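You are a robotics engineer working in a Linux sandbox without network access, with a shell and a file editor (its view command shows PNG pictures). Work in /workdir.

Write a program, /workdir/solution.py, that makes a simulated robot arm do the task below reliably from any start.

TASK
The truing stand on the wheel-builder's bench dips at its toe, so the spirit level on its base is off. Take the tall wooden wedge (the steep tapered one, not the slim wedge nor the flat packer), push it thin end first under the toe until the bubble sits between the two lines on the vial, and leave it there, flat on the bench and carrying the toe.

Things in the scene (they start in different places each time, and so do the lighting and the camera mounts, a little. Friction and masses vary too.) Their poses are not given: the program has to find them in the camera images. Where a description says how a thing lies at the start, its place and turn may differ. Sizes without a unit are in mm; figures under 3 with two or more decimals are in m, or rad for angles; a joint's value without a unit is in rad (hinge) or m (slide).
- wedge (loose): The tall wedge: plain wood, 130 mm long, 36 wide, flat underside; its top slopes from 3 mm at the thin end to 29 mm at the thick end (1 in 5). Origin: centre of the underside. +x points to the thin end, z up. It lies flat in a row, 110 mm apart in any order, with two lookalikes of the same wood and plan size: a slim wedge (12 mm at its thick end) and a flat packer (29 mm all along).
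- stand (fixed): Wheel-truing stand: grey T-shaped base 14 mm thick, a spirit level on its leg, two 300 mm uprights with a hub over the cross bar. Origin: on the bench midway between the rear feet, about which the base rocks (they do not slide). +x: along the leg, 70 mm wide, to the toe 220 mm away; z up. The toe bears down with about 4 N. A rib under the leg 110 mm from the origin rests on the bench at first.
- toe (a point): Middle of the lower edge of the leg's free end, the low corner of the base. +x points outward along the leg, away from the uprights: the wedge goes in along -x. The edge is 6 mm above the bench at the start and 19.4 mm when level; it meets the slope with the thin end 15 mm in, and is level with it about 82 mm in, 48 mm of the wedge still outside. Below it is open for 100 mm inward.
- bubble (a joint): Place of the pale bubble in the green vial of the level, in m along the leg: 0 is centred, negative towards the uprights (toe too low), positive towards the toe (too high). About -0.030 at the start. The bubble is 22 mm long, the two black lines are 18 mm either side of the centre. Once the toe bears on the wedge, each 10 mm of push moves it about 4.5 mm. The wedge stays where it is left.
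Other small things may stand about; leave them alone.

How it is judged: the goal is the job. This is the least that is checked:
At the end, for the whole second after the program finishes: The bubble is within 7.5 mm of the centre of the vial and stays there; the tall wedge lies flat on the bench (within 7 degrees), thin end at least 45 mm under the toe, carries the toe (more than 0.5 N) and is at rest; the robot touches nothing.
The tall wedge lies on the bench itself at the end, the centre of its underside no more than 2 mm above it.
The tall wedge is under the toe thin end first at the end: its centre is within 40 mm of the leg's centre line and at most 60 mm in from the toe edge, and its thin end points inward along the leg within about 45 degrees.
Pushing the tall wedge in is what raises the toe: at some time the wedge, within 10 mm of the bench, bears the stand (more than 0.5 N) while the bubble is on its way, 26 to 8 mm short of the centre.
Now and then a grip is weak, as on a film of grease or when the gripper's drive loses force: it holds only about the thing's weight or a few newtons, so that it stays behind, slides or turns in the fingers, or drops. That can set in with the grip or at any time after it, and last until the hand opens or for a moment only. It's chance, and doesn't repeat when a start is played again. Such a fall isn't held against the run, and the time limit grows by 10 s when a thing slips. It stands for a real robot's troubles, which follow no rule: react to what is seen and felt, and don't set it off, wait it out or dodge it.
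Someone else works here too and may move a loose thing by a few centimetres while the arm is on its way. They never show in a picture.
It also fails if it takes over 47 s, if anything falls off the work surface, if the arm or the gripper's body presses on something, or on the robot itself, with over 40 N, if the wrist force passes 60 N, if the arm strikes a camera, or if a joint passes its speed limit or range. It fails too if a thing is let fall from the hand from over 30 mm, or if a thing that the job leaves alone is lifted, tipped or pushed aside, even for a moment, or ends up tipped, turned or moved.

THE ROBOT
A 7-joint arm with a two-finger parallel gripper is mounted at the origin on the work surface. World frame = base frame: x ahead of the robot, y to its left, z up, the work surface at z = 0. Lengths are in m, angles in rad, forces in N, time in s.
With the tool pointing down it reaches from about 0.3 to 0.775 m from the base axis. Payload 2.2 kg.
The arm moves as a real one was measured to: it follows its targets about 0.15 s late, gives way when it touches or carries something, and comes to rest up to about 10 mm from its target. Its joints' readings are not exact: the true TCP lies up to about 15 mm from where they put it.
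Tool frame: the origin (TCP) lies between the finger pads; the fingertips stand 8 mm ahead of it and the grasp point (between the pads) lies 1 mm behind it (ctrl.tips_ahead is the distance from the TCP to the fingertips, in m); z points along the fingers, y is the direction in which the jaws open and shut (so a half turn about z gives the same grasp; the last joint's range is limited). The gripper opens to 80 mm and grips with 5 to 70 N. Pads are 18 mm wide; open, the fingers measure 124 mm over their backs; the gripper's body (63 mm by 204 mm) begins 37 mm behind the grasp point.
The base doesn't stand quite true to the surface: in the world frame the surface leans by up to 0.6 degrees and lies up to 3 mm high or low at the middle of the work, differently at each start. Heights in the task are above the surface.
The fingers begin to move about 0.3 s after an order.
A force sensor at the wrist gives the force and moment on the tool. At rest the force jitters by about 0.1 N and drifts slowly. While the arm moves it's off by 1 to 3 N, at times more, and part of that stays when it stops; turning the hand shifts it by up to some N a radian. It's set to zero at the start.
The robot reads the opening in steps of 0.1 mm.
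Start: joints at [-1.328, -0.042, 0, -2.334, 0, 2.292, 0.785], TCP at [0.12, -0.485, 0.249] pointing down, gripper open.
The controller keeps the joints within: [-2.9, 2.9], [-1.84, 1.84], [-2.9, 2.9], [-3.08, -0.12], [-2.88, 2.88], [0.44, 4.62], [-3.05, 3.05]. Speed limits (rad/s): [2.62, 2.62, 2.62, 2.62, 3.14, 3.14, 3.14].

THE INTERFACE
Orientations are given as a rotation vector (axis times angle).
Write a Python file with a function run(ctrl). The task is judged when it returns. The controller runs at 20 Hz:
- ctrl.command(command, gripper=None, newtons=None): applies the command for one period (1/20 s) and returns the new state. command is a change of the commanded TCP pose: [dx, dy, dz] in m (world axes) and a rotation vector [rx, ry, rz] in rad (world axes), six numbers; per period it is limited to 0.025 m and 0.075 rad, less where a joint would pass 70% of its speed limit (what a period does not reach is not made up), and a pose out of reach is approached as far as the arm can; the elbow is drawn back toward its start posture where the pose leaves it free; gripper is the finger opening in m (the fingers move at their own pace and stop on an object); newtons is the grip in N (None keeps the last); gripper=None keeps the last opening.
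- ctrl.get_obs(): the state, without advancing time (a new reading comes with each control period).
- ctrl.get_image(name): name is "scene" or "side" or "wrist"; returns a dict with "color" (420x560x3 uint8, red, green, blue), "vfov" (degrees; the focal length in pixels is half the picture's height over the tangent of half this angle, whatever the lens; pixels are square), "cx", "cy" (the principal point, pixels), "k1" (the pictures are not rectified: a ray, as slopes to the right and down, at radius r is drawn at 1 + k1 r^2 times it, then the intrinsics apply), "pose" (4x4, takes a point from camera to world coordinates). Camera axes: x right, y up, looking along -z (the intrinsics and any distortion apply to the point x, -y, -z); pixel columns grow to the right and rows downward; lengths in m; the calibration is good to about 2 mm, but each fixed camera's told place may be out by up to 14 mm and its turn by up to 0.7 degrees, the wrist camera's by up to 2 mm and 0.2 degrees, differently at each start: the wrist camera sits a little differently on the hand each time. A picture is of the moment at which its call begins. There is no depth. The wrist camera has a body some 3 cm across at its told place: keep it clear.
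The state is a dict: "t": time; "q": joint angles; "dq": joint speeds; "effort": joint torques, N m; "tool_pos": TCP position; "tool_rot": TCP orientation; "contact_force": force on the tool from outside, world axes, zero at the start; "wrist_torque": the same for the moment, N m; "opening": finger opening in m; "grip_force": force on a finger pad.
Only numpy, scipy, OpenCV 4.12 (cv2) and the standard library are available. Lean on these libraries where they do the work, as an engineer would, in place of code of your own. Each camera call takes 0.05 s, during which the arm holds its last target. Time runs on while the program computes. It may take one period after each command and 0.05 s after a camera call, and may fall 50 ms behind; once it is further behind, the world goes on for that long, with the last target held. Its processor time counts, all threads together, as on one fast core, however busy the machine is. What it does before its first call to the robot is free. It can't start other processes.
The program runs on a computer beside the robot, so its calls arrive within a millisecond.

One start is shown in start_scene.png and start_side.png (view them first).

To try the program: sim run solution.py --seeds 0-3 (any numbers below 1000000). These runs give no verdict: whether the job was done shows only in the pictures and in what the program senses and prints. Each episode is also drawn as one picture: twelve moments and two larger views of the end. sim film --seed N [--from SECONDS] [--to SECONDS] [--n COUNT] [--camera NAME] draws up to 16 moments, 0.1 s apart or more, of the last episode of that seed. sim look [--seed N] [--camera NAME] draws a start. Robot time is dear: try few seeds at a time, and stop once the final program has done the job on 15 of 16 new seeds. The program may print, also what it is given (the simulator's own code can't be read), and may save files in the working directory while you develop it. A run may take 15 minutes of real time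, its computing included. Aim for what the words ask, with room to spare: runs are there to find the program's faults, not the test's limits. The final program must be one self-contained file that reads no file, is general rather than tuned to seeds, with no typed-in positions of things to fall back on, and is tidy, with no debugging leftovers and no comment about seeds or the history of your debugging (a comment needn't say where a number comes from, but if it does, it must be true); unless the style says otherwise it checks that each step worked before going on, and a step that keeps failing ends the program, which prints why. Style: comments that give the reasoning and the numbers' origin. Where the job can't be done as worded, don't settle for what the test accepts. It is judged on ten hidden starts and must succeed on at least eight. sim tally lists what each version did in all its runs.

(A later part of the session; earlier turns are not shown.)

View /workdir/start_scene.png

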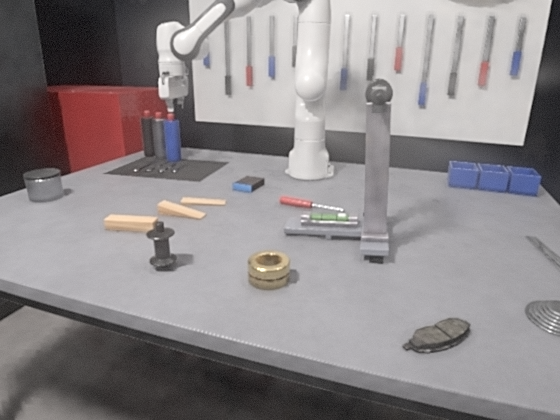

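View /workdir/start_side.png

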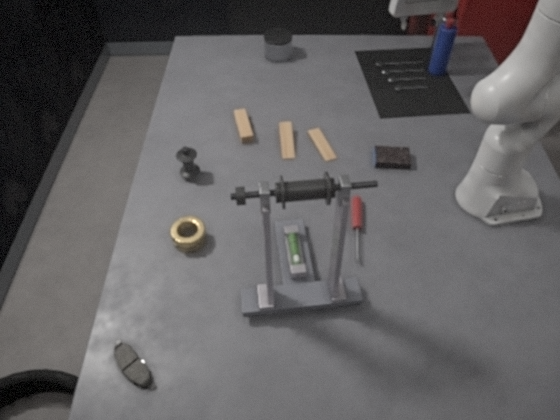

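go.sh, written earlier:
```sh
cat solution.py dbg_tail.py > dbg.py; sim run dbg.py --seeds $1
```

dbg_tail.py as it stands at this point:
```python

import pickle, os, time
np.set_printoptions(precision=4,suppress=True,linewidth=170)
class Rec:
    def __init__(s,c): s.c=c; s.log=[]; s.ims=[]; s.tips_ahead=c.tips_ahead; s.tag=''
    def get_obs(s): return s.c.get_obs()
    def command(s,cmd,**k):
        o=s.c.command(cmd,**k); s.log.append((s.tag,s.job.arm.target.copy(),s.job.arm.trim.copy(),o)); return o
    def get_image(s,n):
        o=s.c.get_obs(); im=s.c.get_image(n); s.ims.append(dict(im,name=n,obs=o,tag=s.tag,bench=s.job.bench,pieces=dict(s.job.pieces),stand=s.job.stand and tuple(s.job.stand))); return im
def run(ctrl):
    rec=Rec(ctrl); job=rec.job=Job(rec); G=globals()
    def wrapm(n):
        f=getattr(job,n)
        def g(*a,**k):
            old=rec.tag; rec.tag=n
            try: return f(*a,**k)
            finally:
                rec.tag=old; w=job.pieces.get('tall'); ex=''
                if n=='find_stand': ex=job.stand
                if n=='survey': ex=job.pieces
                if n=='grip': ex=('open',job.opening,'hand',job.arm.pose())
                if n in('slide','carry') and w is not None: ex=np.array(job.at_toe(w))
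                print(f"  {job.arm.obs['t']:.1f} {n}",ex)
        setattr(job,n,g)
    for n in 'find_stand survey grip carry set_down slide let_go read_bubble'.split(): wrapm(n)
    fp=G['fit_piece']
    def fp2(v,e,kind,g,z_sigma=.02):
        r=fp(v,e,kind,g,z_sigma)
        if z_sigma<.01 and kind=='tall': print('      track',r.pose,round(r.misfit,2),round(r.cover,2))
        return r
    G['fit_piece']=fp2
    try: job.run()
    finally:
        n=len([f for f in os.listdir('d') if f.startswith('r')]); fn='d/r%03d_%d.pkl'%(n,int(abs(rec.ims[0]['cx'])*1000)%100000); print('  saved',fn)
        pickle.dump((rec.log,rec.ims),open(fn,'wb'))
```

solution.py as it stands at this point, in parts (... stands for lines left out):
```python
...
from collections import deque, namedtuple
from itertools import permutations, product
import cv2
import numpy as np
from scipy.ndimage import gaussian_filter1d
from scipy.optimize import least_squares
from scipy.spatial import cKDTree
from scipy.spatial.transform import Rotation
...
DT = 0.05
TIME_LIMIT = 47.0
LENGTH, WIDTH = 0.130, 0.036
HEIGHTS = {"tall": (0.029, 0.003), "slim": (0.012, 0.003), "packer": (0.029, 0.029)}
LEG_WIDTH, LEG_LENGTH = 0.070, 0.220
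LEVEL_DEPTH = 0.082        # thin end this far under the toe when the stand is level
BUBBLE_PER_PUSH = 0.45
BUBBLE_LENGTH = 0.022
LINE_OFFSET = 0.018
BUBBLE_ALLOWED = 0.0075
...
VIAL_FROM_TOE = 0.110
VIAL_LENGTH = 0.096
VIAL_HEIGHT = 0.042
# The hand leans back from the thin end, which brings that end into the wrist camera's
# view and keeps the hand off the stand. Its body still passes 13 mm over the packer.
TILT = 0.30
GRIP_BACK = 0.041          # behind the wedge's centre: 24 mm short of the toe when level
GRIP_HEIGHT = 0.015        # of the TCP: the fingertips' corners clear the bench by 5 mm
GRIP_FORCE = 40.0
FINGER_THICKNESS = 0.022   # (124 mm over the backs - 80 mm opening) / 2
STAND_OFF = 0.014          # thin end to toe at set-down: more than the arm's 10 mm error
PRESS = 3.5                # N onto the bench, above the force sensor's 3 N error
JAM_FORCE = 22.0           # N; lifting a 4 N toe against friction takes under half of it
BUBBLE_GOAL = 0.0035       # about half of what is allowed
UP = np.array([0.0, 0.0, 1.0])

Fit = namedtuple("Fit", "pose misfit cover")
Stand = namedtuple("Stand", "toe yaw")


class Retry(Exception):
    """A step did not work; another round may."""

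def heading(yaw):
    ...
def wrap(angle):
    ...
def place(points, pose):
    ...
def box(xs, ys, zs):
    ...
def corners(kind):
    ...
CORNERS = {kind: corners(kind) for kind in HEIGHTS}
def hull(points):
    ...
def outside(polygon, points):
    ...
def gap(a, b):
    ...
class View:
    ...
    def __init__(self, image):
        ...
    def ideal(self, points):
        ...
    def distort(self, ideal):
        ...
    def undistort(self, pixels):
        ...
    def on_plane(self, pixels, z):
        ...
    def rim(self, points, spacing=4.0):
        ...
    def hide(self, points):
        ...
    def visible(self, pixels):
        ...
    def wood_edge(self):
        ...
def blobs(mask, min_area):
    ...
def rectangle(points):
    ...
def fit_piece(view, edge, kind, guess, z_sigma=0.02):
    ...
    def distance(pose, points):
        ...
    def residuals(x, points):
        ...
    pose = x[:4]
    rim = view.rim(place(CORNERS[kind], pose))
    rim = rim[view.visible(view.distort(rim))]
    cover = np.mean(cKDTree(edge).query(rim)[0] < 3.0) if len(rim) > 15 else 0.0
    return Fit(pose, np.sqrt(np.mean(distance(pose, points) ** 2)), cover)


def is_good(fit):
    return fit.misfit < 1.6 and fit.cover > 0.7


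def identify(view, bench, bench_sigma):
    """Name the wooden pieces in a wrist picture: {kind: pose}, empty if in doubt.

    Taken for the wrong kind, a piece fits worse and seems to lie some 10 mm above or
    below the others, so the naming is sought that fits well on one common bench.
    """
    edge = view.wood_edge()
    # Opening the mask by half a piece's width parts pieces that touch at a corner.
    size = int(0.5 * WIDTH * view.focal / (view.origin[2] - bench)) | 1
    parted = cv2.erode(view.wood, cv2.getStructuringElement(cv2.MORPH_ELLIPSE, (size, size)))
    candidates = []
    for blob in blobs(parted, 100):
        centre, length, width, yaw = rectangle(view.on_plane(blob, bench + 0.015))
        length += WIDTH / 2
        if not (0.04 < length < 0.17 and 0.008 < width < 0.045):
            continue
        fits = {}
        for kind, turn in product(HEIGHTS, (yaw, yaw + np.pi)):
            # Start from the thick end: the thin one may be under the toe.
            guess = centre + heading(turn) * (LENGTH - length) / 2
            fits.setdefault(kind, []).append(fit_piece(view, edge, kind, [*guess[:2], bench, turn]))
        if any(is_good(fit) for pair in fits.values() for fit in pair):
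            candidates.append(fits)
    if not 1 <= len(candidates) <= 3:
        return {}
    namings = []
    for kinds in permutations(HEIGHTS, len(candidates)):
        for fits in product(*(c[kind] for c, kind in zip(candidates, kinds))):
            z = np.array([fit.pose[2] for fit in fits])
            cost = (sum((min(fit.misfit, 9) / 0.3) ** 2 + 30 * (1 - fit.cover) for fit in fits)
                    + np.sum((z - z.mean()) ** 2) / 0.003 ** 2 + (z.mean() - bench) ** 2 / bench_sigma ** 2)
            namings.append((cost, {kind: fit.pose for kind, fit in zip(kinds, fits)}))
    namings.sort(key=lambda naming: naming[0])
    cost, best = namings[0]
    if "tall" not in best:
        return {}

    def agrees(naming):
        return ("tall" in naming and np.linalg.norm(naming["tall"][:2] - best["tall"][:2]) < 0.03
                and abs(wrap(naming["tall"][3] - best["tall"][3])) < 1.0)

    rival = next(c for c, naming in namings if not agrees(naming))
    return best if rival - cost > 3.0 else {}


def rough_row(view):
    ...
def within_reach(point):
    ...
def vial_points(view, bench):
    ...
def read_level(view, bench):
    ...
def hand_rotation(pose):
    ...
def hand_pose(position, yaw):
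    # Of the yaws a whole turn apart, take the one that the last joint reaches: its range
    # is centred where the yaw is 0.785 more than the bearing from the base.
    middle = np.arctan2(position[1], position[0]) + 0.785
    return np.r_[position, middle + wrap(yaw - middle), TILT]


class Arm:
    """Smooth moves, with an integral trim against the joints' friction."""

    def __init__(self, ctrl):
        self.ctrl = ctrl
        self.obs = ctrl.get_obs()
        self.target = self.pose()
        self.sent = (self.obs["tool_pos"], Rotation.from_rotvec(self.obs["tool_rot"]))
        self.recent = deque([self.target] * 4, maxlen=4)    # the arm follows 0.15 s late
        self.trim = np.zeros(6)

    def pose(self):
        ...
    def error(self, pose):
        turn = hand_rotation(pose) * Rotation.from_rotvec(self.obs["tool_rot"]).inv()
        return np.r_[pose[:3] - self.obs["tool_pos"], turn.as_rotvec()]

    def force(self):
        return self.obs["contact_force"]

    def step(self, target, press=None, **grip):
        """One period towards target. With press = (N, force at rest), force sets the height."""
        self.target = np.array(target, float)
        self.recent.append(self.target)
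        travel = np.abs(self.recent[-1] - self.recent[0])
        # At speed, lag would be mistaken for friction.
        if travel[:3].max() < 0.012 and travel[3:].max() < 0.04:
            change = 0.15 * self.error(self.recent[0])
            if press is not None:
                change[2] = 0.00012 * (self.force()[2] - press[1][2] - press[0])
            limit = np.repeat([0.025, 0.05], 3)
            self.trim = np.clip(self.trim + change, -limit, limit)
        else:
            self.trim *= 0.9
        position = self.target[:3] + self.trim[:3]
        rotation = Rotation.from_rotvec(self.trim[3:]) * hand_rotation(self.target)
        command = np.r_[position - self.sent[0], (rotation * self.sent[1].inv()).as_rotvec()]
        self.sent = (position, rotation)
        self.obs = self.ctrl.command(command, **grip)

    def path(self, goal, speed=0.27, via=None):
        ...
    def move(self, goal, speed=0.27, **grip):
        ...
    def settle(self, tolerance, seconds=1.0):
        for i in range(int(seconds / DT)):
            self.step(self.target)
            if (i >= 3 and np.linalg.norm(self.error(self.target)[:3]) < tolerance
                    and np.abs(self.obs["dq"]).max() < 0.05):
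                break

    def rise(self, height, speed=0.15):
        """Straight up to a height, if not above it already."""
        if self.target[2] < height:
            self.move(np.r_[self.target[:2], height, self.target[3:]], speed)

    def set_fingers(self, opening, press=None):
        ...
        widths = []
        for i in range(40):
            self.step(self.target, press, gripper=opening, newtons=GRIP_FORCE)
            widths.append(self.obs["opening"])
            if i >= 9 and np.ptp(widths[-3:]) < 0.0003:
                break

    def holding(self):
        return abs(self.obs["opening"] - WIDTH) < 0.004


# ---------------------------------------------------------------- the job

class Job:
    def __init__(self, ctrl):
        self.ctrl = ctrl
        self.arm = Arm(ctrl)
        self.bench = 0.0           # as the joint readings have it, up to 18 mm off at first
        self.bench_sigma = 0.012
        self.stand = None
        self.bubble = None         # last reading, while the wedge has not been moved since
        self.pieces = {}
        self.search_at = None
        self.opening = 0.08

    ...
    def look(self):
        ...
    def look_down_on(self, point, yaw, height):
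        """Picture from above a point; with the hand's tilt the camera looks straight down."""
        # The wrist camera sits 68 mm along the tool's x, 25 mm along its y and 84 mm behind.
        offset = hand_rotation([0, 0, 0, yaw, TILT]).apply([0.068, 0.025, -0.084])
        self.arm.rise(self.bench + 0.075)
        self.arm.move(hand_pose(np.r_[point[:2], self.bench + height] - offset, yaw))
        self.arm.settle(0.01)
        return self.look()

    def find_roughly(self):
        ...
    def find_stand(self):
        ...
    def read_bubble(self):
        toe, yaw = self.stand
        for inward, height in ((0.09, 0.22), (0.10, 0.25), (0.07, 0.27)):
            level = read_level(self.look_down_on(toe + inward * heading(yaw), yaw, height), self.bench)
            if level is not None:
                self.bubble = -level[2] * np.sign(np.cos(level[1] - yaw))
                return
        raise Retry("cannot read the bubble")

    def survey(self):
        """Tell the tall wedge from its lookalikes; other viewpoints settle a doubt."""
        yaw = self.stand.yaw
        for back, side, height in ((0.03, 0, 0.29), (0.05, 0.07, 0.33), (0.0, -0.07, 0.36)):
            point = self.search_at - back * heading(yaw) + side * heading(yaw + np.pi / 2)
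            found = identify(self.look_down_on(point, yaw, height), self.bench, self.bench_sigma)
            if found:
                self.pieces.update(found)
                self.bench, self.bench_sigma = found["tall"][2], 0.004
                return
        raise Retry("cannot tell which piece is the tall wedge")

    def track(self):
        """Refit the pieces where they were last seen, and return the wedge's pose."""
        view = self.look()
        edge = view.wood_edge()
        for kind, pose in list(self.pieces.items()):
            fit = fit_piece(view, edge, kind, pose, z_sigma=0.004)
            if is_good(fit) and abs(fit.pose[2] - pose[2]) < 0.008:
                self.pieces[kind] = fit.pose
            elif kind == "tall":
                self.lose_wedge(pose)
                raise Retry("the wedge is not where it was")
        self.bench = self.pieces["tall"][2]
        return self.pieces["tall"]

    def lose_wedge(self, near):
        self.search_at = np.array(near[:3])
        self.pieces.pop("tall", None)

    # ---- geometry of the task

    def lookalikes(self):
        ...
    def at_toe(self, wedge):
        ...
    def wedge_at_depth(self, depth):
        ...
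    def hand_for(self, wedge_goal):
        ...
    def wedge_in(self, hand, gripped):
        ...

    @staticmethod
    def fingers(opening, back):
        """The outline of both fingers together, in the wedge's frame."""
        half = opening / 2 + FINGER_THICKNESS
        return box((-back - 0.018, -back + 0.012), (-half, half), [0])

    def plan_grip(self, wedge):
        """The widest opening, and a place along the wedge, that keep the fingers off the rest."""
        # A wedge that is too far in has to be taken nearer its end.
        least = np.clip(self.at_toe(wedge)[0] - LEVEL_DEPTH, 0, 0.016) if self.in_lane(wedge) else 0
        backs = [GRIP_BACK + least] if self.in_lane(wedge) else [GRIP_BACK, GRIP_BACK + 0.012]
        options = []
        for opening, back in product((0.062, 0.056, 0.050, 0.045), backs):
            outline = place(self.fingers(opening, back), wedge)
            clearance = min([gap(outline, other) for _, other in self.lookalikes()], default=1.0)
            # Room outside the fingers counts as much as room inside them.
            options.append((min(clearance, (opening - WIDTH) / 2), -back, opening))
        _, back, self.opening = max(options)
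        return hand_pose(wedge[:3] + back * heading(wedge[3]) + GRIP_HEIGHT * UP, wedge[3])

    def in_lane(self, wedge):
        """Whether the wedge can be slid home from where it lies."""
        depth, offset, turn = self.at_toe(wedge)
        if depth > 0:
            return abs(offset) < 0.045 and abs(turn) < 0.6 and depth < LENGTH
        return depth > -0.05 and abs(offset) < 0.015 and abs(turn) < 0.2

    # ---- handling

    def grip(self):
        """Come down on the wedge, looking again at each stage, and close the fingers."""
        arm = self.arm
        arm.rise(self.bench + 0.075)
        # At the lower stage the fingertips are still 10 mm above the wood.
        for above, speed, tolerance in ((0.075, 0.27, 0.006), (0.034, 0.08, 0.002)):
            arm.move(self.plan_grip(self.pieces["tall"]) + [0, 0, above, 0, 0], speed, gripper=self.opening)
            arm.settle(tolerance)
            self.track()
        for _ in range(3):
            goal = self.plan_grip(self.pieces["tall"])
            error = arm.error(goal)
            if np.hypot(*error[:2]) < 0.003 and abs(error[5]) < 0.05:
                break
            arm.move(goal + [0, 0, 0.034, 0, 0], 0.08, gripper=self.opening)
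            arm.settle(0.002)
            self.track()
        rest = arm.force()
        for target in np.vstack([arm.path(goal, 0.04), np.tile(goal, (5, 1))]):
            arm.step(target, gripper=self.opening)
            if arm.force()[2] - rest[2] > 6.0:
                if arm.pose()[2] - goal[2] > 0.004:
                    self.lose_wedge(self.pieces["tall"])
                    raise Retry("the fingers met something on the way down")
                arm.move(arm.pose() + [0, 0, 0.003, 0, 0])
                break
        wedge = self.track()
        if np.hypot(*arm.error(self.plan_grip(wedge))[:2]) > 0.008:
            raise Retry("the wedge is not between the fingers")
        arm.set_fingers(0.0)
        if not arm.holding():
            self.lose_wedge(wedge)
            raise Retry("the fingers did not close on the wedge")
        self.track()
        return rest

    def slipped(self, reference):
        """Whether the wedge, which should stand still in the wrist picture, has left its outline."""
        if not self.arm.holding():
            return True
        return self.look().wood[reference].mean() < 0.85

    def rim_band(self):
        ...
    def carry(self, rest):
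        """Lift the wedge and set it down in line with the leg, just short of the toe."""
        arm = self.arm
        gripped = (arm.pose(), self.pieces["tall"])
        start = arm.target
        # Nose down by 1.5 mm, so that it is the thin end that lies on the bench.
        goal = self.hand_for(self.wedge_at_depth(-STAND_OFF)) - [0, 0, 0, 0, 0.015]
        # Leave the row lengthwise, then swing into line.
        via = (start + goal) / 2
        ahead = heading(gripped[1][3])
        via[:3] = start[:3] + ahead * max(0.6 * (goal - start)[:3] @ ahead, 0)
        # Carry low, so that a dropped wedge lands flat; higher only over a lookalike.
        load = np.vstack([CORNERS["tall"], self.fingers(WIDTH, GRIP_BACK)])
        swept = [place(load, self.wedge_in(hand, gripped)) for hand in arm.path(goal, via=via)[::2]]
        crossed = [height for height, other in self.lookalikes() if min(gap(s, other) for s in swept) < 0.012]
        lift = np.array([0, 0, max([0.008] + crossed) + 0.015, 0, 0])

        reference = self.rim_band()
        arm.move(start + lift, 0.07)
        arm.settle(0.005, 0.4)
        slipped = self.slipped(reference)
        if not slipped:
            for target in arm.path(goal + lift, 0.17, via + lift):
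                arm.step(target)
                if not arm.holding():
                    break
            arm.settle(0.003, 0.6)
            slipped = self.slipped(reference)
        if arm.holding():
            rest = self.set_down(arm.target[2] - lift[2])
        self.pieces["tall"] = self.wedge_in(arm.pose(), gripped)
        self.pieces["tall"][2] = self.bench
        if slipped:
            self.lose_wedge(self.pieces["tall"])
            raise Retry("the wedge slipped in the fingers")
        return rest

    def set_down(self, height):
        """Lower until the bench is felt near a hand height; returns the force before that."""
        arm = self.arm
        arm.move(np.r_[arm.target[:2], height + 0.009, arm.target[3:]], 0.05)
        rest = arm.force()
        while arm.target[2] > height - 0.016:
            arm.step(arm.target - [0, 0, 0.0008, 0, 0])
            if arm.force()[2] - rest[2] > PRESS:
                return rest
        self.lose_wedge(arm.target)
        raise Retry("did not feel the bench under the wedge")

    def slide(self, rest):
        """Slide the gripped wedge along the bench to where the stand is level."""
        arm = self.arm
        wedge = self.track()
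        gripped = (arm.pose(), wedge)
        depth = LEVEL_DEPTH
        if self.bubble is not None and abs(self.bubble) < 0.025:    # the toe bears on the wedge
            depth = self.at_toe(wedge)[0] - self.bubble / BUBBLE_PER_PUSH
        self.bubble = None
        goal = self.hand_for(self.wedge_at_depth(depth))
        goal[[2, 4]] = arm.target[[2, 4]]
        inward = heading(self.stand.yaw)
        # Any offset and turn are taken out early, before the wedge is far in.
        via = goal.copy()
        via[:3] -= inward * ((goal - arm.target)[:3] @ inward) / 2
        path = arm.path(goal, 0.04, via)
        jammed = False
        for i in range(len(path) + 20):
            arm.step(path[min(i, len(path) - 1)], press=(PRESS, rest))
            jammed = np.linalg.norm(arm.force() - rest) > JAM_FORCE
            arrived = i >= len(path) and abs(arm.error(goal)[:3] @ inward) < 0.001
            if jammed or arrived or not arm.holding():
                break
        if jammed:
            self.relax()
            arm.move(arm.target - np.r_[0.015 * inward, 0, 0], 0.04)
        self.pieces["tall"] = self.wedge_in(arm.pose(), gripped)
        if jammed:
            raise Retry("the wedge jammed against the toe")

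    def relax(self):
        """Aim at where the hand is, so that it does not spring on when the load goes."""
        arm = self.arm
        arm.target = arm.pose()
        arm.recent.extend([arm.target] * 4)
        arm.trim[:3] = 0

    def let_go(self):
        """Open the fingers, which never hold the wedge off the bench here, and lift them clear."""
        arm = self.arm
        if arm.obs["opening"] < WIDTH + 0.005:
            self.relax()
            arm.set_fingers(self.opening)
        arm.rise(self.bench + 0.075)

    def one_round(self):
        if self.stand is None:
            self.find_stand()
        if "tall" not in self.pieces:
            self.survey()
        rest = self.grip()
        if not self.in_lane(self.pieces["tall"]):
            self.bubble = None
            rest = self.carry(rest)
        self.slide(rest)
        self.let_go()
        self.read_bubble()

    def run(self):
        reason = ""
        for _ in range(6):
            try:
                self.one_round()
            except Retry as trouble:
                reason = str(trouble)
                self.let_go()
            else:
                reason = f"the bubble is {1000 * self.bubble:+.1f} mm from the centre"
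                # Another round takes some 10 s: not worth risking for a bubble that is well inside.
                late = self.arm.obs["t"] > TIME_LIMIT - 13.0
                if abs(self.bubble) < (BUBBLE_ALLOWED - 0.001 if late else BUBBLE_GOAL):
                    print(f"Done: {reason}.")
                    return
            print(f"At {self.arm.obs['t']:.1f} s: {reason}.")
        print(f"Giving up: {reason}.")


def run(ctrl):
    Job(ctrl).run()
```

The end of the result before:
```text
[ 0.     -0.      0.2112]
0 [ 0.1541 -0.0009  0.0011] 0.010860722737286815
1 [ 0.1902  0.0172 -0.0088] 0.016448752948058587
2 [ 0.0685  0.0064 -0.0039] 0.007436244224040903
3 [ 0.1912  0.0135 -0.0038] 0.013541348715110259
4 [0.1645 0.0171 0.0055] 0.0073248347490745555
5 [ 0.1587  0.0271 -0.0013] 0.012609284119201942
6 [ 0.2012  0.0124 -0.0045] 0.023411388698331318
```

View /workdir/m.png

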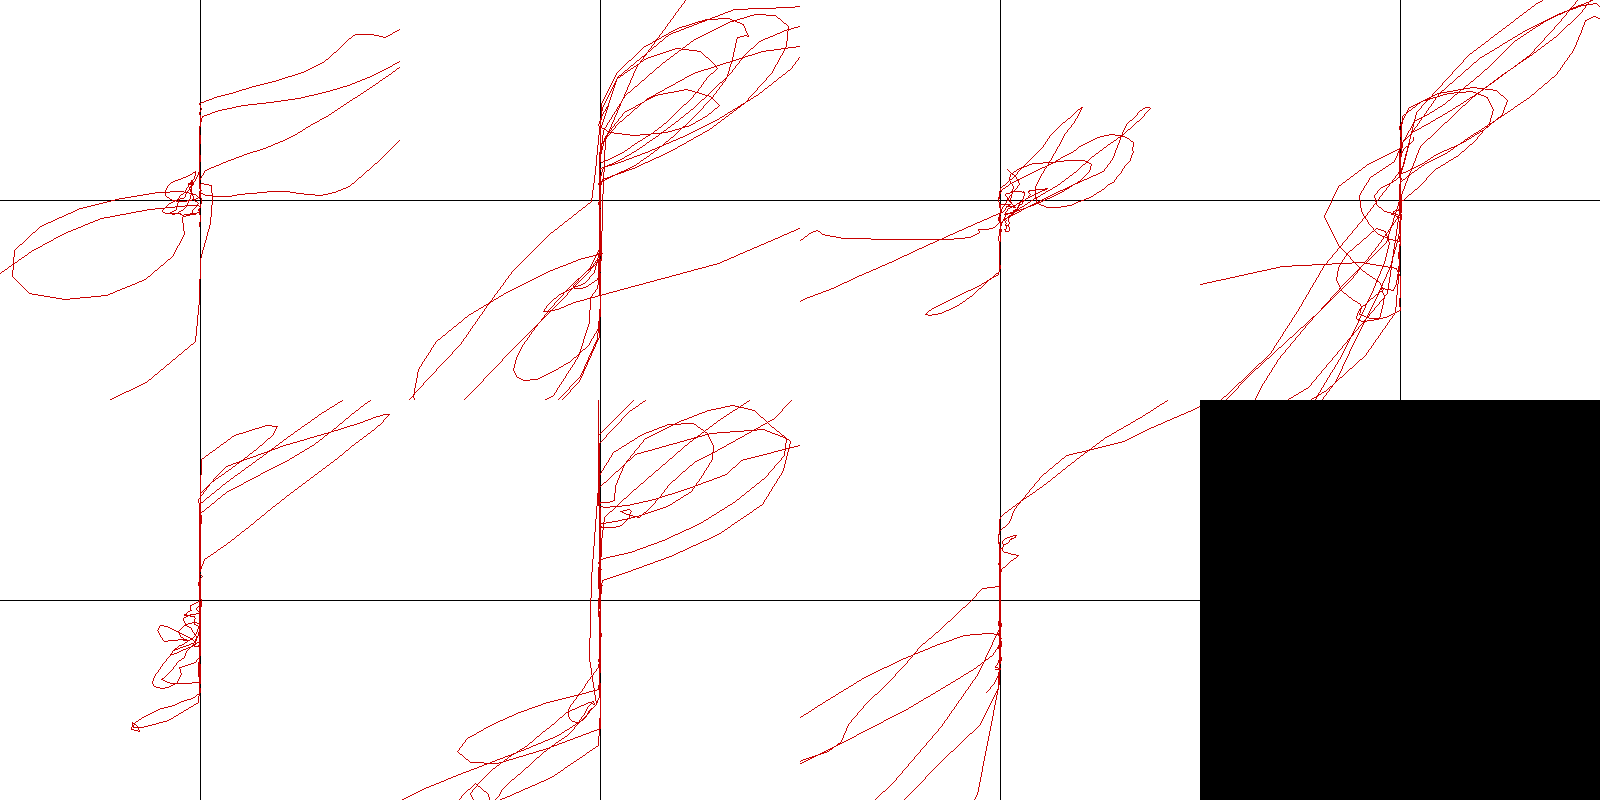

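```bash
cd /workdir; python3 - <<'E'
s=open('solution.py').read()
def rep(a,b):
    global s
    assert s.count(a)==1,(s.count(a),a); s=s.replace(a,b)
def between(a,b,new):
    global s
    i=s.index(a); j=s.index(b,i); s=s[:i]+new+s[j:]

rep('Fit = namedtuple("Fit", "pose misfit cover")','Fit = namedtuple("Fit", "pose misfit cover")')
rep('''def is_good(fit):
    return fit.misfit < 1.6 and fit.cover > 0.7


def identify(view, bench, bench_sigma):''','''def is_good(fit):
    # The two ends make up a fifth of the rim, so the long sides alone do not pass.
    return fit.misfit < 1.8 and fit.cover > 0.83


def identify(view, bench, bench_sigma, known):''')
rep('''so the naming is sought that fits well on one common bench.
''','''so the naming is sought that fits well on one common bench.
    Pieces named before (known) are likely to be near where they were.
''')
rep("        if any(is_good(fit) for pair","        if any(fit.misfit < 1.8 and fit.cover > 0.7 for pair")
rep('''            namings.append((cost, {kind: fit.pose for kind, fit in zip(kinds, fits)}))
''','''            naming = {kind: fit.pose for kind, fit in zip(kinds, fits)}
            cost += sum(min(np.linalg.norm(pose[:2] - known[kind][:2]) / 0.03, 3.0) ** 2
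                        for kind, pose in naming.items() if kind in known)
            namings.append((cost, naming))
''')
rep('''            found = identify(self.look_down_on(point, yaw, height), self.bench, self.bench_sigma)
''','''            view = self.look_down_on(point, yaw, height)
            found = identify(view, self.bench, self.bench_sigma, self.pieces)
''')
rep('''"""Smooth moves, with an integral trim against the joints' friction."""''','''"""Smooth moves, with PI feedback against the joints' friction."""''')
rep('''deque([self.target] * 4, maxlen=4)    # the arm follows 0.15 s late
        self.trim = np.zeros(6)''','''deque([self.target] * 5, maxlen=5)    # the arm follows 0.15 s late
        self.trim = np.zeros(6)
        self.boost = np.zeros(6)''')
between("    def step(self","    def path(",'''    def step(self, target, free_height=False, press=None, **grip):
        """One period towards target.

        With free_height the feedback leaves the height alone. With press = (N, force at
        rest) it sets the height so as to press down that hard.
        """
        self.target = np.array(target, float)
        self.recent.append(self.target)
        travel = np.abs(self.recent[-1] - self.recent[0])
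        error = self.error(self.recent[0])
        if free_height or press is not None:
            error[2] = 0.0
        if press is not None:
            self.trim[2] += 0.00012 * (self.force()[2] - press[1][2] - press[0])
        if travel[:3].max() > 0.016 or travel[3:].max() > 0.05:
            # At speed, lag would be mistaken for friction.
            error[:] = 0.0
            self.trim *= 0.9
        limit = np.repeat([0.025, 0.05], 3)
        self.trim = np.clip(self.trim + 0.14 * error, -limit, limit)
        self.boost += 0.6 * (0.7 * error - self.boost)
        self.send(**grip)

    def send(self, **grip):
        offset = self.trim + self.boost
        position = self.target[:3] + offset[:3]
        rotation = Rotation.from_rotvec(offset[3:]) * hand_rotation(self.target)
        command = np.r_[position - self.sent[0], (rotation * self.sent[1].inv()).as_rotvec()]
        self.sent = (position, rotation)
        self.obs = self.ctrl.command(command, **grip)

    def rebase(self, keep_effort):
        """Aim at where the hand is, with the command kept, or dropped to take the load off."""
        pose = self.pose()
        turn = self.sent[1] * hand_rotation(pose).inv()
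        self.trim = np.r_[self.sent[0] - pose[:3], turn.as_rotvec()] * keep_effort
        self.boost = np.zeros(6)
        self.target = pose
        self.recent.extend([pose] * 5)

''')
between("    def rise(self","    def holding(",'''    def rise(self, height):
        """Straight up to a height, if not above it already; slowly, for the feedback to act."""
        if self.target[2] < height - 0.005:
            self.move(np.r_[self.target[:2], height, self.target[3:]], 0.05)

    def set_fingers(self, opening):
        """Open or close, and wait out the fingers' 0.3 s delay and their travel."""
        widths = []
        for i in range(40):
            self.send(gripper=opening, newtons=GRIP_FORCE)
            widths.append(self.obs["opening"])
            if i >= 9 and np.ptp(widths[-3:]) < 0.0003:
                break

''')
s=s.replace("rise(self.bench + 0.075)","rise(self.bench + CLEAR_HEIGHT)")
rep("STAND_OFF =","CLEAR_HEIGHT = 0.058       # of the TCP: the fingertips pass 19 mm over the wood\nSTAND_OFF =")
rep('''                self.bubble = -level[2] * np.sign(np.cos(level[1] - yaw))
                return
''','''                return -level[2] * np.sign(np.cos(level[1] - yaw))
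''')
between("    def track(self","    def lose_wedge(",'''    def track(self, others=False):
        """Refit the wedge where it was last seen, and the lookalikes too if asked."""
        view = self.look()
        edge = view.wood_edge()
        before = self.pieces["tall"]
        fit = fit_piece(view, edge, "tall", before, z_sigma=0.004)
        if not is_good(fit) or abs(fit.pose[2] - before[2]) > 0.008:
            self.lose_wedge(before)
            raise Retry("the wedge is not where it was")
        self.pieces["tall"], self.bench = fit.pose, fit.pose[2]
        if others:
            edge = edge[outside(hull(view.ideal(place(CORNERS["tall"], fit.pose))), edge) > 4.0]
            for kind in self.pieces.keys() - {"tall"}:
                self.track_lookalike(view, edge, kind)
        return fit.pose

    def track_lookalike(self, view, edge, kind):
        """Follow a lookalike that is well in view, even if it was moved by a few centimetres."""
        before = self.pieces[kind]
        if view.visible(view.distort(view.rim(place(CORNERS[kind], before)))).mean() < 0.6:
            return
        for dx, dy in product((0, -0.025, 0.025), repeat=2):
            fit = fit_piece(view, edge, kind, before + [dx, dy, 0, 0], z_sigma=0.004)
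            if is_good(fit):
                self.pieces[kind] = fit.pose
                return

''')
between("    def plan_grip(","    def in_lane(",'''    def plan_grip(self, wedge):
        """Choose the opening and the place along the wedge that keep the fingers off the rest."""
        if self.in_lane(wedge):
            # A wedge that is too far in has to be taken nearer its end.
            backs = [GRIP_BACK + np.clip(self.at_toe(wedge)[0] - LEVEL_DEPTH, 0, 0.016)]
        else:
            backs = [GRIP_BACK, GRIP_BACK + 0.012, 0.02, 0.0]
        options = []
        for opening, back in product((0.066, 0.060, 0.055, 0.050, 0.045), backs):
            outline = place(self.fingers(opening, back), wedge)
            clearance = min([gap(outline, other) for _, other in self.lookalikes()], default=1.0)
            # Room outside the fingers counts as much as room inside them; 9 mm is ample.
            room = min(clearance, (opening - WIDTH) / 2)
            # A grip further forward cannot slide the wedge all the way, and costs a round.
            score = min(room, 0.009) + 0.05 * room - 0.04 * abs(back - GRIP_BACK) - 0.003 * (back < GRIP_BACK)
            options.append((score, back, opening))
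        _, self.back, self.opening = max(options)

    def grip_pose(self, wedge, above=0.0):
        return hand_pose(wedge[:3] - self.back * heading(wedge[3]) + (GRIP_HEIGHT + above) * UP, wedge[3])

''')
rep("        self.opening = 0.08\n","        self.back, self.opening = GRIP_BACK, 0.08\n")
between("    def grip(self","    def slipped(",'''    def descend(self):
        """Come down around the wedge, watching it; returns the force while still free.

        One slow, unbroken motion: each joint has a dead band of 0.01 to 0.025 rad, and
        crossing it after a stop swings the hand sideways by up to 8 mm.
        """
        arm = self.arm
        rest, waited = arm.force(), 0
        for i in range(150):
            goal = self.grip_pose(self.pieces["tall"])
            height = arm.pose()[2] - goal[2]
            if height < 0.004:          # the lag covers the rest
                return rest
            # At 24 mm the fingertips reach the top of the wood.
            if i % 7 == 6 and height > 0.012:
                self.track(others=height > 0.03)
                if height > 0.04:
                    self.plan_grip(self.pieces["tall"])
            error = arm.error(goal)
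            lined_up = (abs(error[:3] @ heading(goal[3] + np.pi / 2)) < 0.0025 and abs(error[5]) < 0.05
                        and np.hypot(*error[:2]) < 0.006 and abs(arm.obs["opening"] - self.opening) < 0.002)
            wait = 0.026 < height < 0.038 and not lined_up and waited < 30
            waited += wait
            limit = np.array([0.002, 0.002, 0, 0.012, 0.012])
            target = arm.target + np.clip(goal - arm.target, -limit, limit)
            target[2] -= 0.0002 if wait else 0.0021 if height > 0.042 else 0.0013
            arm.step(target, free_height=True, gripper=self.opening)
            if height > 0.03:
                rest = rest + 0.3 * (arm.force() - rest)
            elif arm.force()[2] - rest[2] > 5.0:
                break
        arm.rebase(keep_effort=False)
        self.lose_wedge(self.pieces["tall"])
        raise Retry("the fingers met something on the way down")

    def grip(self):
        """Take hold of the wedge; returns the force while the hand was still free."""
        arm = self.arm
        arm.rise(self.bench + CLEAR_HEIGHT)
        self.plan_grip(self.pieces["tall"])
        arm.move(self.grip_pose(self.pieces["tall"], above=0.075), gripper=self.opening)
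        arm.settle(0.008, 0.4)
        self.plan_grip(self.track(others=True))
        rest = self.descend()
        wedge = self.track()
        if np.hypot(*arm.error(self.grip_pose(wedge))[:2]) > 0.010:
            raise Retry("the wedge is not between the fingers")
        arm.set_fingers(0.0)
        arm.rebase(keep_effort=True)
        if not arm.holding():
            self.lose_wedge(wedge)
            raise Retry("the fingers did not close on the wedge")
        self.track()
        return rest

''')
rep("self.fingers(WIDTH, GRIP_BACK)","self.fingers(WIDTH, self.back)")
rep("for s in swept) < 0.012]","for s in swept) < 0.018]")
rep("arm.move(start + lift, 0.07)","arm.move(start + lift, 0.05)")
rep("arm.step(arm.target - [0, 0, 0.0008, 0, 0])","arm.step(arm.target - [0, 0, 0.0008, 0, 0], free_height=True)")
rep("height - 0.016:","height - 0.025:")
rep('''        if self.bubble is not None and abs(self.bubble) < 0.025:    # the toe bears on the wedge
            depth = self.at_toe(wedge)[0] - self.bubble / BUBBLE_PER_PUSH
        self.bubble = None
        goal = self.hand_for(self.wedge_at_depth(depth))
''','''        if self.bubble is not None and self.bubble > BUBBLE_BORNE:
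            depth = self.at_toe(wedge)[0] - self.bubble / BUBBLE_PER_PUSH
        self.bubble = None
        # Stop with the TCP at least 15 mm from the toe: the pads reach 9 mm ahead of it.
        reach = (wedge[:3] - arm.pose()[:3]) @ heading(wedge[3]) + LENGTH / 2
        goal = self.hand_for(self.wedge_at_depth(min(depth, reach - 0.015)))
''')
rep("BUBBLE_GOAL =","BUBBLE_BORNE = -0.025      # past this the bubble has left its start: the toe is on the wedge\nBUBBLE_GOAL =")
rep("            self.relax()\n            arm.move(","            arm.rebase(keep_effort=False)\n            arm.move(")
between("    def relax(","def run(ctrl)",'''    def let_go(self):
        """Open the fingers, if they hold the wedge (it is on the bench by now), and lift them clear."""
        arm = self.arm
        if arm.holding():
            arm.rebase(keep_effort=False)       # or the hand would spring on when the load goes
            if "tall" in self.pieces:
                self.plan_grip(self.pieces["tall"])
            arm.set_fingers(self.opening)
        arm.rise(self.bench + CLEAR_HEIGHT)
        arm.send(gripper=self.opening)

    def check(self):
        """Read the bubble, which also tells how far in the wedge really went."""
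        self.bubble = self.read_bubble()
        wedge = self.pieces["tall"]
        if self.bubble > BUBBLE_BORNE:
            extra = LEVEL_DEPTH + self.bubble / BUBBLE_PER_PUSH - self.at_toe(wedge)[0]
            self.pieces["tall"] = wedge + np.r_[extra * heading(wedge[3]), 0]
        else:
            self.lose_wedge(self.wedge_at_depth(0.0))

    def one_round(self):
        if self.stand is None:
            self.find_stand()
        if "tall" not in self.pieces:
            self.survey()
        rest = self.grip()
        if not self.in_lane(self.pieces["tall"]):
            self.bubble = None
            rest = self.carry(rest)
        self.slide(rest)
        self.let_go()
        self.check()

    def level_enough(self):
        # Another round takes some 10 s: late on, it is not worth the risk for a bubble that is in.
        late = self.arm.obs["t"] > TIME_LIMIT - 13.0
        return self.bubble is not None and abs(self.bubble) < (BUBBLE_ALLOWED - 0.001 if late else BUBBLE_GOAL)

    def run(self):
        for _ in range(6):
            try:
                self.one_round()
                state = f"the bubble is {1000 * self.bubble:+.1f} mm from the centre"
            except Retry as trouble:
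                state = str(trouble)
                self.let_go()
            print(f"At {self.arm.obs['t']:.1f} s {state}.")
            if self.level_enough():
                print("Done: the stand is level.")
                return
        print(f"Giving up: {state}.")


''')
open('solution.py','w').write(s)
d=open('dbg_tail.py').read()
d=d.replace("s.job.arm.trim.copy()","s.job.arm.trim+s.job.arm.boost")
d=d.replace("'hand',job.arm.pose())","'back',job.back,'hand',job.arm.pose(),'gaps',[round(gap(place(job.fingers(job.opening,job.back),w),o),4) for _,o in job.lookalikes()] if w is not None else '')")
d=d.replace("    fp=G['fit_piece']","""    def sl(ref):
        if not job.arm.holding(): print('      not holding'); return True
        m=job.look().wood[ref].mean(); print('      band',round(m,3)); return m<.85
    job.slipped=sl
    fp=G['fit_piece']""")
d=d.replace("if z_sigma<.01 and kind=='tall': print","if z_sigma<.01 and kind=='tall' and (r.misfit>1 or r.cover<.95): print")
open('dbg_tail.py','w').write(d)
E
sh go.sh 1-3
```

```text
seed 1: ran (36.03 s, 0.68 s of it while the program computed)
  peaks (forces smoothed over 0.04 s; joint_speed as a share of its limit): {'wrist_N': 3.79, 'joint_speed': 0.37}
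  printed:
      3.6 find_stand Stand(toe=array([0.5345, 0.1705, 0.042 ]), yaw=np.float64(1.8263663144882418))
      6.2 survey {'slim': array([ 0.6555, -0.2147,  0.0086,  1.6254]), 'packer': array([ 0.4186, -0.2157, -0.0039,  4.674 ]), 'tall': array([ 0.5021, -0.1862,  0.0185,  1.4818])}
          track [ 0.503  -0.1813  0.0165  1.4994] 1.6 0.96
          track [ 0.5033 -0.1822  0.017   1.4973] 1.6 1.0
          track [ 0.5033 -0.1818  0.0173  1.5009] 1.6 0.99
          track [ 0.5035 -0.1809  0.0177  1.5036] 1.72 0.93
          track [ 0.5037 -0.1808  0.018   1.5076] 1.79 0.92
          track [ 0.5039 -0.1802  0.0182  1.509 ] 1.89 0.91
      9.2 grip ('open', 0.06, 'back', 0.041, 'hand', array([ 0.5003, -0.2223,  0.0586,  1.5035,  0.3007]), 'gaps', '')
      9.9 let_go 
    At 9.9 s the wedge is not where it was.
      11.2 survey {'slim': array([ 0.6553, -0.2159,  0.009 ,  1.6227]), 'packer': array([ 0.4183, -0.2163, -0.0041,  1.5397]), 'tall': array([ 0.5021, -0.1873,  0.0175,  1.4858])}
          track [ 0.503  -0.1818  0.0167  1.5032] 1.48 0.97
          track [ 0.5034 -0.1825  0.0172  1.5003] 1.58 1.0
          track [ 0.5033 -0.1821  0.0176  1.5001] 1.52 1.0
          track [ 0.5034 -0.1812  0.0178  1.5026] 1.62 0.99
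          track [ 0.5037 -0.1809  0.018   1.508 ] 1.68 0.99
          track [ 0.5038 -0.1805  0.0182  1.5073] 1.91 0.91
      14.1 grip ('open', 0.06, 'back', 0.041, 'hand', array([ 0.5007, -0.2216,  0.0587,  1.5052,  0.3003]), 'gaps', '')
      14.9 let_go 
    At 14.9 s the wedge is not where it was.
      16.1 survey {'slim': array([ 0.6557, -0.2157,  0.0079,  1.6234]), 'packer': array([ 0.4185, -0.2164, -0.0039,  1.5394]), 'tall': array([ 0.502 , -0.1873,  0.0175,  1.4849])}
          track [ 0.503  -0.1818  0.0164  1.5019] 1.49 0.97
          track [ 0.5032 -0.1824  0.0168  1.5004] 1.54 0.99
          track [ 0.5033 -0.1822  0.0172  1.4993] 1.61 1.0
          track [ 0.5034 -0.1811  0.0175  1.5015] 1.68 0.94
          track [ 0.5036 -0.1807  0.0177  1.5093] 1.64 0.93
          track [ 0.5038 -0.1803  0.018   1.5102] 1.83 0.89
      19.1 grip ('open', 0.06, 'back', 0.041, 'hand', array([ 0.5004, -0.2218,  0.0586,  1.5062,  0.2993]), 'gaps', '')
      19.8 let_go 
    At 19.8 s the wedge is not where it was.
      21.1 survey {'slim': array([ 0.6549, -0.2161,  0.0096,  1.624 ]), 'packer': array([ 0.4181, -0.2164, -0.0042,  1.5399]), 'tall': array([ 0.502 , -0.1873,  0.0169,  1.4843])}
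          track [ 0.503  -0.1818  0.0169  1.5025] 1.51 0.95
          track [ 0.5034 -0.1827  0.0174  1.4991] 1.52 1.0
          track [ 0.5034 -0.1824  0.0178  1.5011] 1.56 1.0
          track [ 0.5035 -0.1814  0.0181  1.5025] 1.68 0.99
          track [ 0.5037 -0.181   0.0183  1.5048] 1.68 0.94
          track [ 0.5039 -0.1803  0.0184  1.5096] 1.84 0.91
      24.0 grip ('open', 0.06, 'back', 0.041, 'hand', array([ 0.5003, -0.2222,  0.0578,  1.5038,  0.2983]), 'gaps', '')
      24.8 let_go 
    At 24.8 s the wedge is not where it was.
      26.0 survey {'slim': array([ 0.6556, -0.2158,  0.008 ,  1.6246]), 'packer': array([ 0.4182, -0.2165, -0.0046,  1.5405]), 'tall': array([ 0.502 , -0.1874,  0.0175,  1.4848])}
          track [ 0.503  -0.1818  0.0167  1.5043] 1.58 0.95
          track [ 0.5033 -0.1826  0.0171  1.4998] 1.59 1.0
          track [ 0.5033 -0.1821  0.0174  1.5017] 1.61 0.99
          track [ 0.5035 -0.1813  0.0178  1.5035] 1.63 0.97
          track [ 0.5036 -0.1808  0.018   1.5058] 1.7 0.96
          track [ 0.5038 -0.1803  0.0182  1.5076] 1.87 0.96
      29.0 grip ('open', 0.06, 'back', 0.041, 'hand', array([ 0.5003, -0.222 ,  0.0584,  1.5049,  0.2985]), 'gaps', '')
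      29.8 let_go 
    At 29.8 s the wedge is not where it was.
      31.0 survey {'slim': array([ 0.6555, -0.216 ,  0.0082,  1.6236]), 'packer': array([ 0.4183, -0.2164, -0.0041,  4.682 ]), 'tall': array([ 0.502 , -0.1874,  0.0172,  1.4846])}
          track [ 0.5031 -0.1818  0.0166  1.503 ] 1.6 0.97
          track [ 0.5033 -0.1826  0.0171  1.5005] 1.55 1.0
          track [ 0.5033 -0.1822  0.0175  1.5003] 1.55 1.0
          track [ 0.5034 -0.1814  0.0178  1.501 ] 1.71 0.98
          track [ 0.5036 -0.1808  0.0179  1.5066] 1.69 0.95
          track [ 0.5038 -0.1803  0.0181  1.5089] 1.88 0.95
      34.0 grip ('open', 0.06, 'back', 0.041, 'hand', array([ 0.5002, -0.222 ,  0.0581,  1.5046,  0.2984]), 'gaps', '')
      34.7 let_go 
    At 34.7 s the wedge is not where it was.
    Giving up: the wedge is not where it was.
      saved d/r002_81219.pkl
seed 2: ran (35.44 s, 0.09 s of it while the program computed)
  peaks (forces smoothed over 0.04 s; joint_speed as a share of its limit): {'wrist_N': 6.68, 'joint_speed': 0.46}; upsets: ['wedge was moved 19 mm at 4.8 s']
  printed:
      3.5 find_stand Stand(toe=array([0.5471, 0.1756, 0.042 ]), yaw=np.float64(1.3374930289757039))
      5.8 survey {'slim': array([ 0.4552, -0.2552,  0.0026,  1.7958]), 'tall': array([ 0.5502, -0.2371,  0.0094,  1.489 ]), 'packer': array([ 0.6373, -0.2336,  0.002 ,  4.9607])}
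          track [ 0.5518 -0.2357  0.0029  1.4841] 1.03 1.0
      10.5 grip ('open', 0.06, 'back', 0.041, 'hand', array([ 0.5498, -0.2761,  0.0183,  1.483 ,  0.3003]), 'gaps', [np.float64(0.0126), np.float64(0.0201)])
          band 1.0
          band 1.0
      15.8 set_down 
      15.8 carry [-0.0137 -0.0006 -0.0029]
      18.5 slide [ 0.0817 -0.0011 -0.0016]
      20.3 let_go 
      21.5 read_bubble 
    At 21.5 s the bubble is -5.3 mm from the centre.
          track [0.5563 0.1991 0.0062 1.3233] 1.76 0.66
      22.4 grip ('open', 0.066, 'back', np.float64(0.041), 'hand', array([0.5386, 0.1527, 0.0982, 1.3487, 0.3104]), 'gaps', '')
      22.5 let_go 
    At 22.5 s the wedge is not where it was.
      23.9 survey {'slim': array([ 0.4565, -0.2542,  0.0029,  1.7949]), 'packer': array([ 0.638 , -0.2321,  0.0027,  4.9674]), 'tall': array([0.5543, 0.1901, 0.0209, 1.3225])}
          track [0.5478 0.1623 0.0206 1.3114] 1.08 0.97
          track [0.546  0.1566 0.0205 1.3254] 1.05 0.74
      25.6 grip ('open', 0.066, 'back', np.float64(0.041), 'hand', array([0.5373, 0.131 , 0.0953, 1.3066, 0.2945]), 'gaps', '')
      25.7 let_go 
    At 25.7 s the wedge is not where it was.
      27.2 survey {'slim': array([ 0.4565, -0.2542,  0.0029,  1.7949]), 'packer': array([ 0.638 , -0.2321,  0.0027,  4.9674]), 'tall': array([0.5539, 0.1884, 0.026 , 1.3189])}
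          track [0.5416 0.1388 0.0255 1.3198] 1.18 0.85
          track [0.5418 0.1404 0.0255 1.3121] 1.16 0.7
      28.8 grip ('open', 0.066, 'back', np.float64(0.041), 'hand', array([0.5314, 0.1298, 0.101 , 1.3136, 0.3022]), 'gaps', '')
      28.9 let_go 
    At 28.9 s the wedge is not where it was.
      30.2 survey {'slim': array([ 0.4565, -0.2542,  0.0029,  1.7949]), 'packer': array([ 0.638 , -0.2321,  0.0027,  4.9674]), 'tall': array([0.554 , 0.1871, 0.0275, 1.3163])}
          track [0.5592 0.1948 0.0254 1.3176] 2.48 0.73
      31.1 grip ('open', 0.066, 'back', np.float64(0.041), 'hand', array([0.5557, 0.146 , 0.1163, 1.3144, 0.3046]), 'gaps', '')
      31.2 let_go 
    At 31.2 s the wedge is not where it was.
      32.4 survey {'slim': array([ 0.4565, -0.2542,  0.0029,  1.7949]), 'packer': array([ 0.638 , -0.2321,  0.0027,  4.9674]), 'tall': array([0.5553, 0.1902, 0.029 , 1.3186])}
          track [0.5392 0.1297 0.0284 1.3054] 1.06 0.87
          track [0.538  0.1261 0.0283 1.3238] 1.02 0.73
      34.0 grip ('open', 0.066, 'back', np.float64(0.041), 'hand', array([0.5294, 0.1331, 0.1026, 1.3069, 0.3027]), 'gaps', '')
      34.1 let_go 
    At 34.1 s the wedge is not where it was.
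    Done: the stand is level.
      saved d/r003_81219.pkl
seed 3: ran (21.12 s, 0.12 s of it while the program computed)
  peaks (forces smoothed over 0.04 s; joint_speed as a share of its limit): {'wrist_N': 8.54, 'joint_speed': 0.45}; upsets: ['wedge was moved 25 mm at 1.3 s']
  printed:
      3.0 find_stand Stand(toe=array([0.6567, 0.0127, 0.042 ]), yaw=np.float64(1.6248169849000131))
      4.8 survey {'tall': array([ 0.51  , -0.2148,  0.0005,  1.6775]), 'slim': array([ 0.6638, -0.1842,  0.001 ,  1.3742]), 'packer': array([ 0.4329, -0.2057, -0.0014,  1.5081])}
          track [ 0.5107 -0.2141  0.0008  1.6651] 1.36 1.0
          track [ 0.5114 -0.2144  0.0019  1.6658] 1.51 1.0
          track [ 0.5116 -0.2145  0.0034  1.666 ] 1.25 1.0
      9.3 grip ('open', 0.06, 'back', 0.041, 'hand', array([ 0.5175, -0.2558,  0.0203,  1.6677,  0.2977]), 'gaps', [np.float64(0.0578), np.float64(0.0131)])
          band 1.0
          band 1.0
      14.1 set_down 
      14.1 carry [-0.0133  0.0009 -0.0066]
      16.8 slide [ 0.0816  0.0002 -0.0001]
      18.6 let_go 
      19.8 read_bubble 
    At 19.8 s the bubble is +0.9 mm from the centre.
    Done: the stand is level.
      saved d/r001_81219.pkl
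seed 1 drawn, picture: /workdir/pics/film_6_1.png
seed 2 drawn, picture: /workdir/pics/film_6_2.png
seed 3 drawn, picture: /workdir/pics/film_6_3.png
3 run
```

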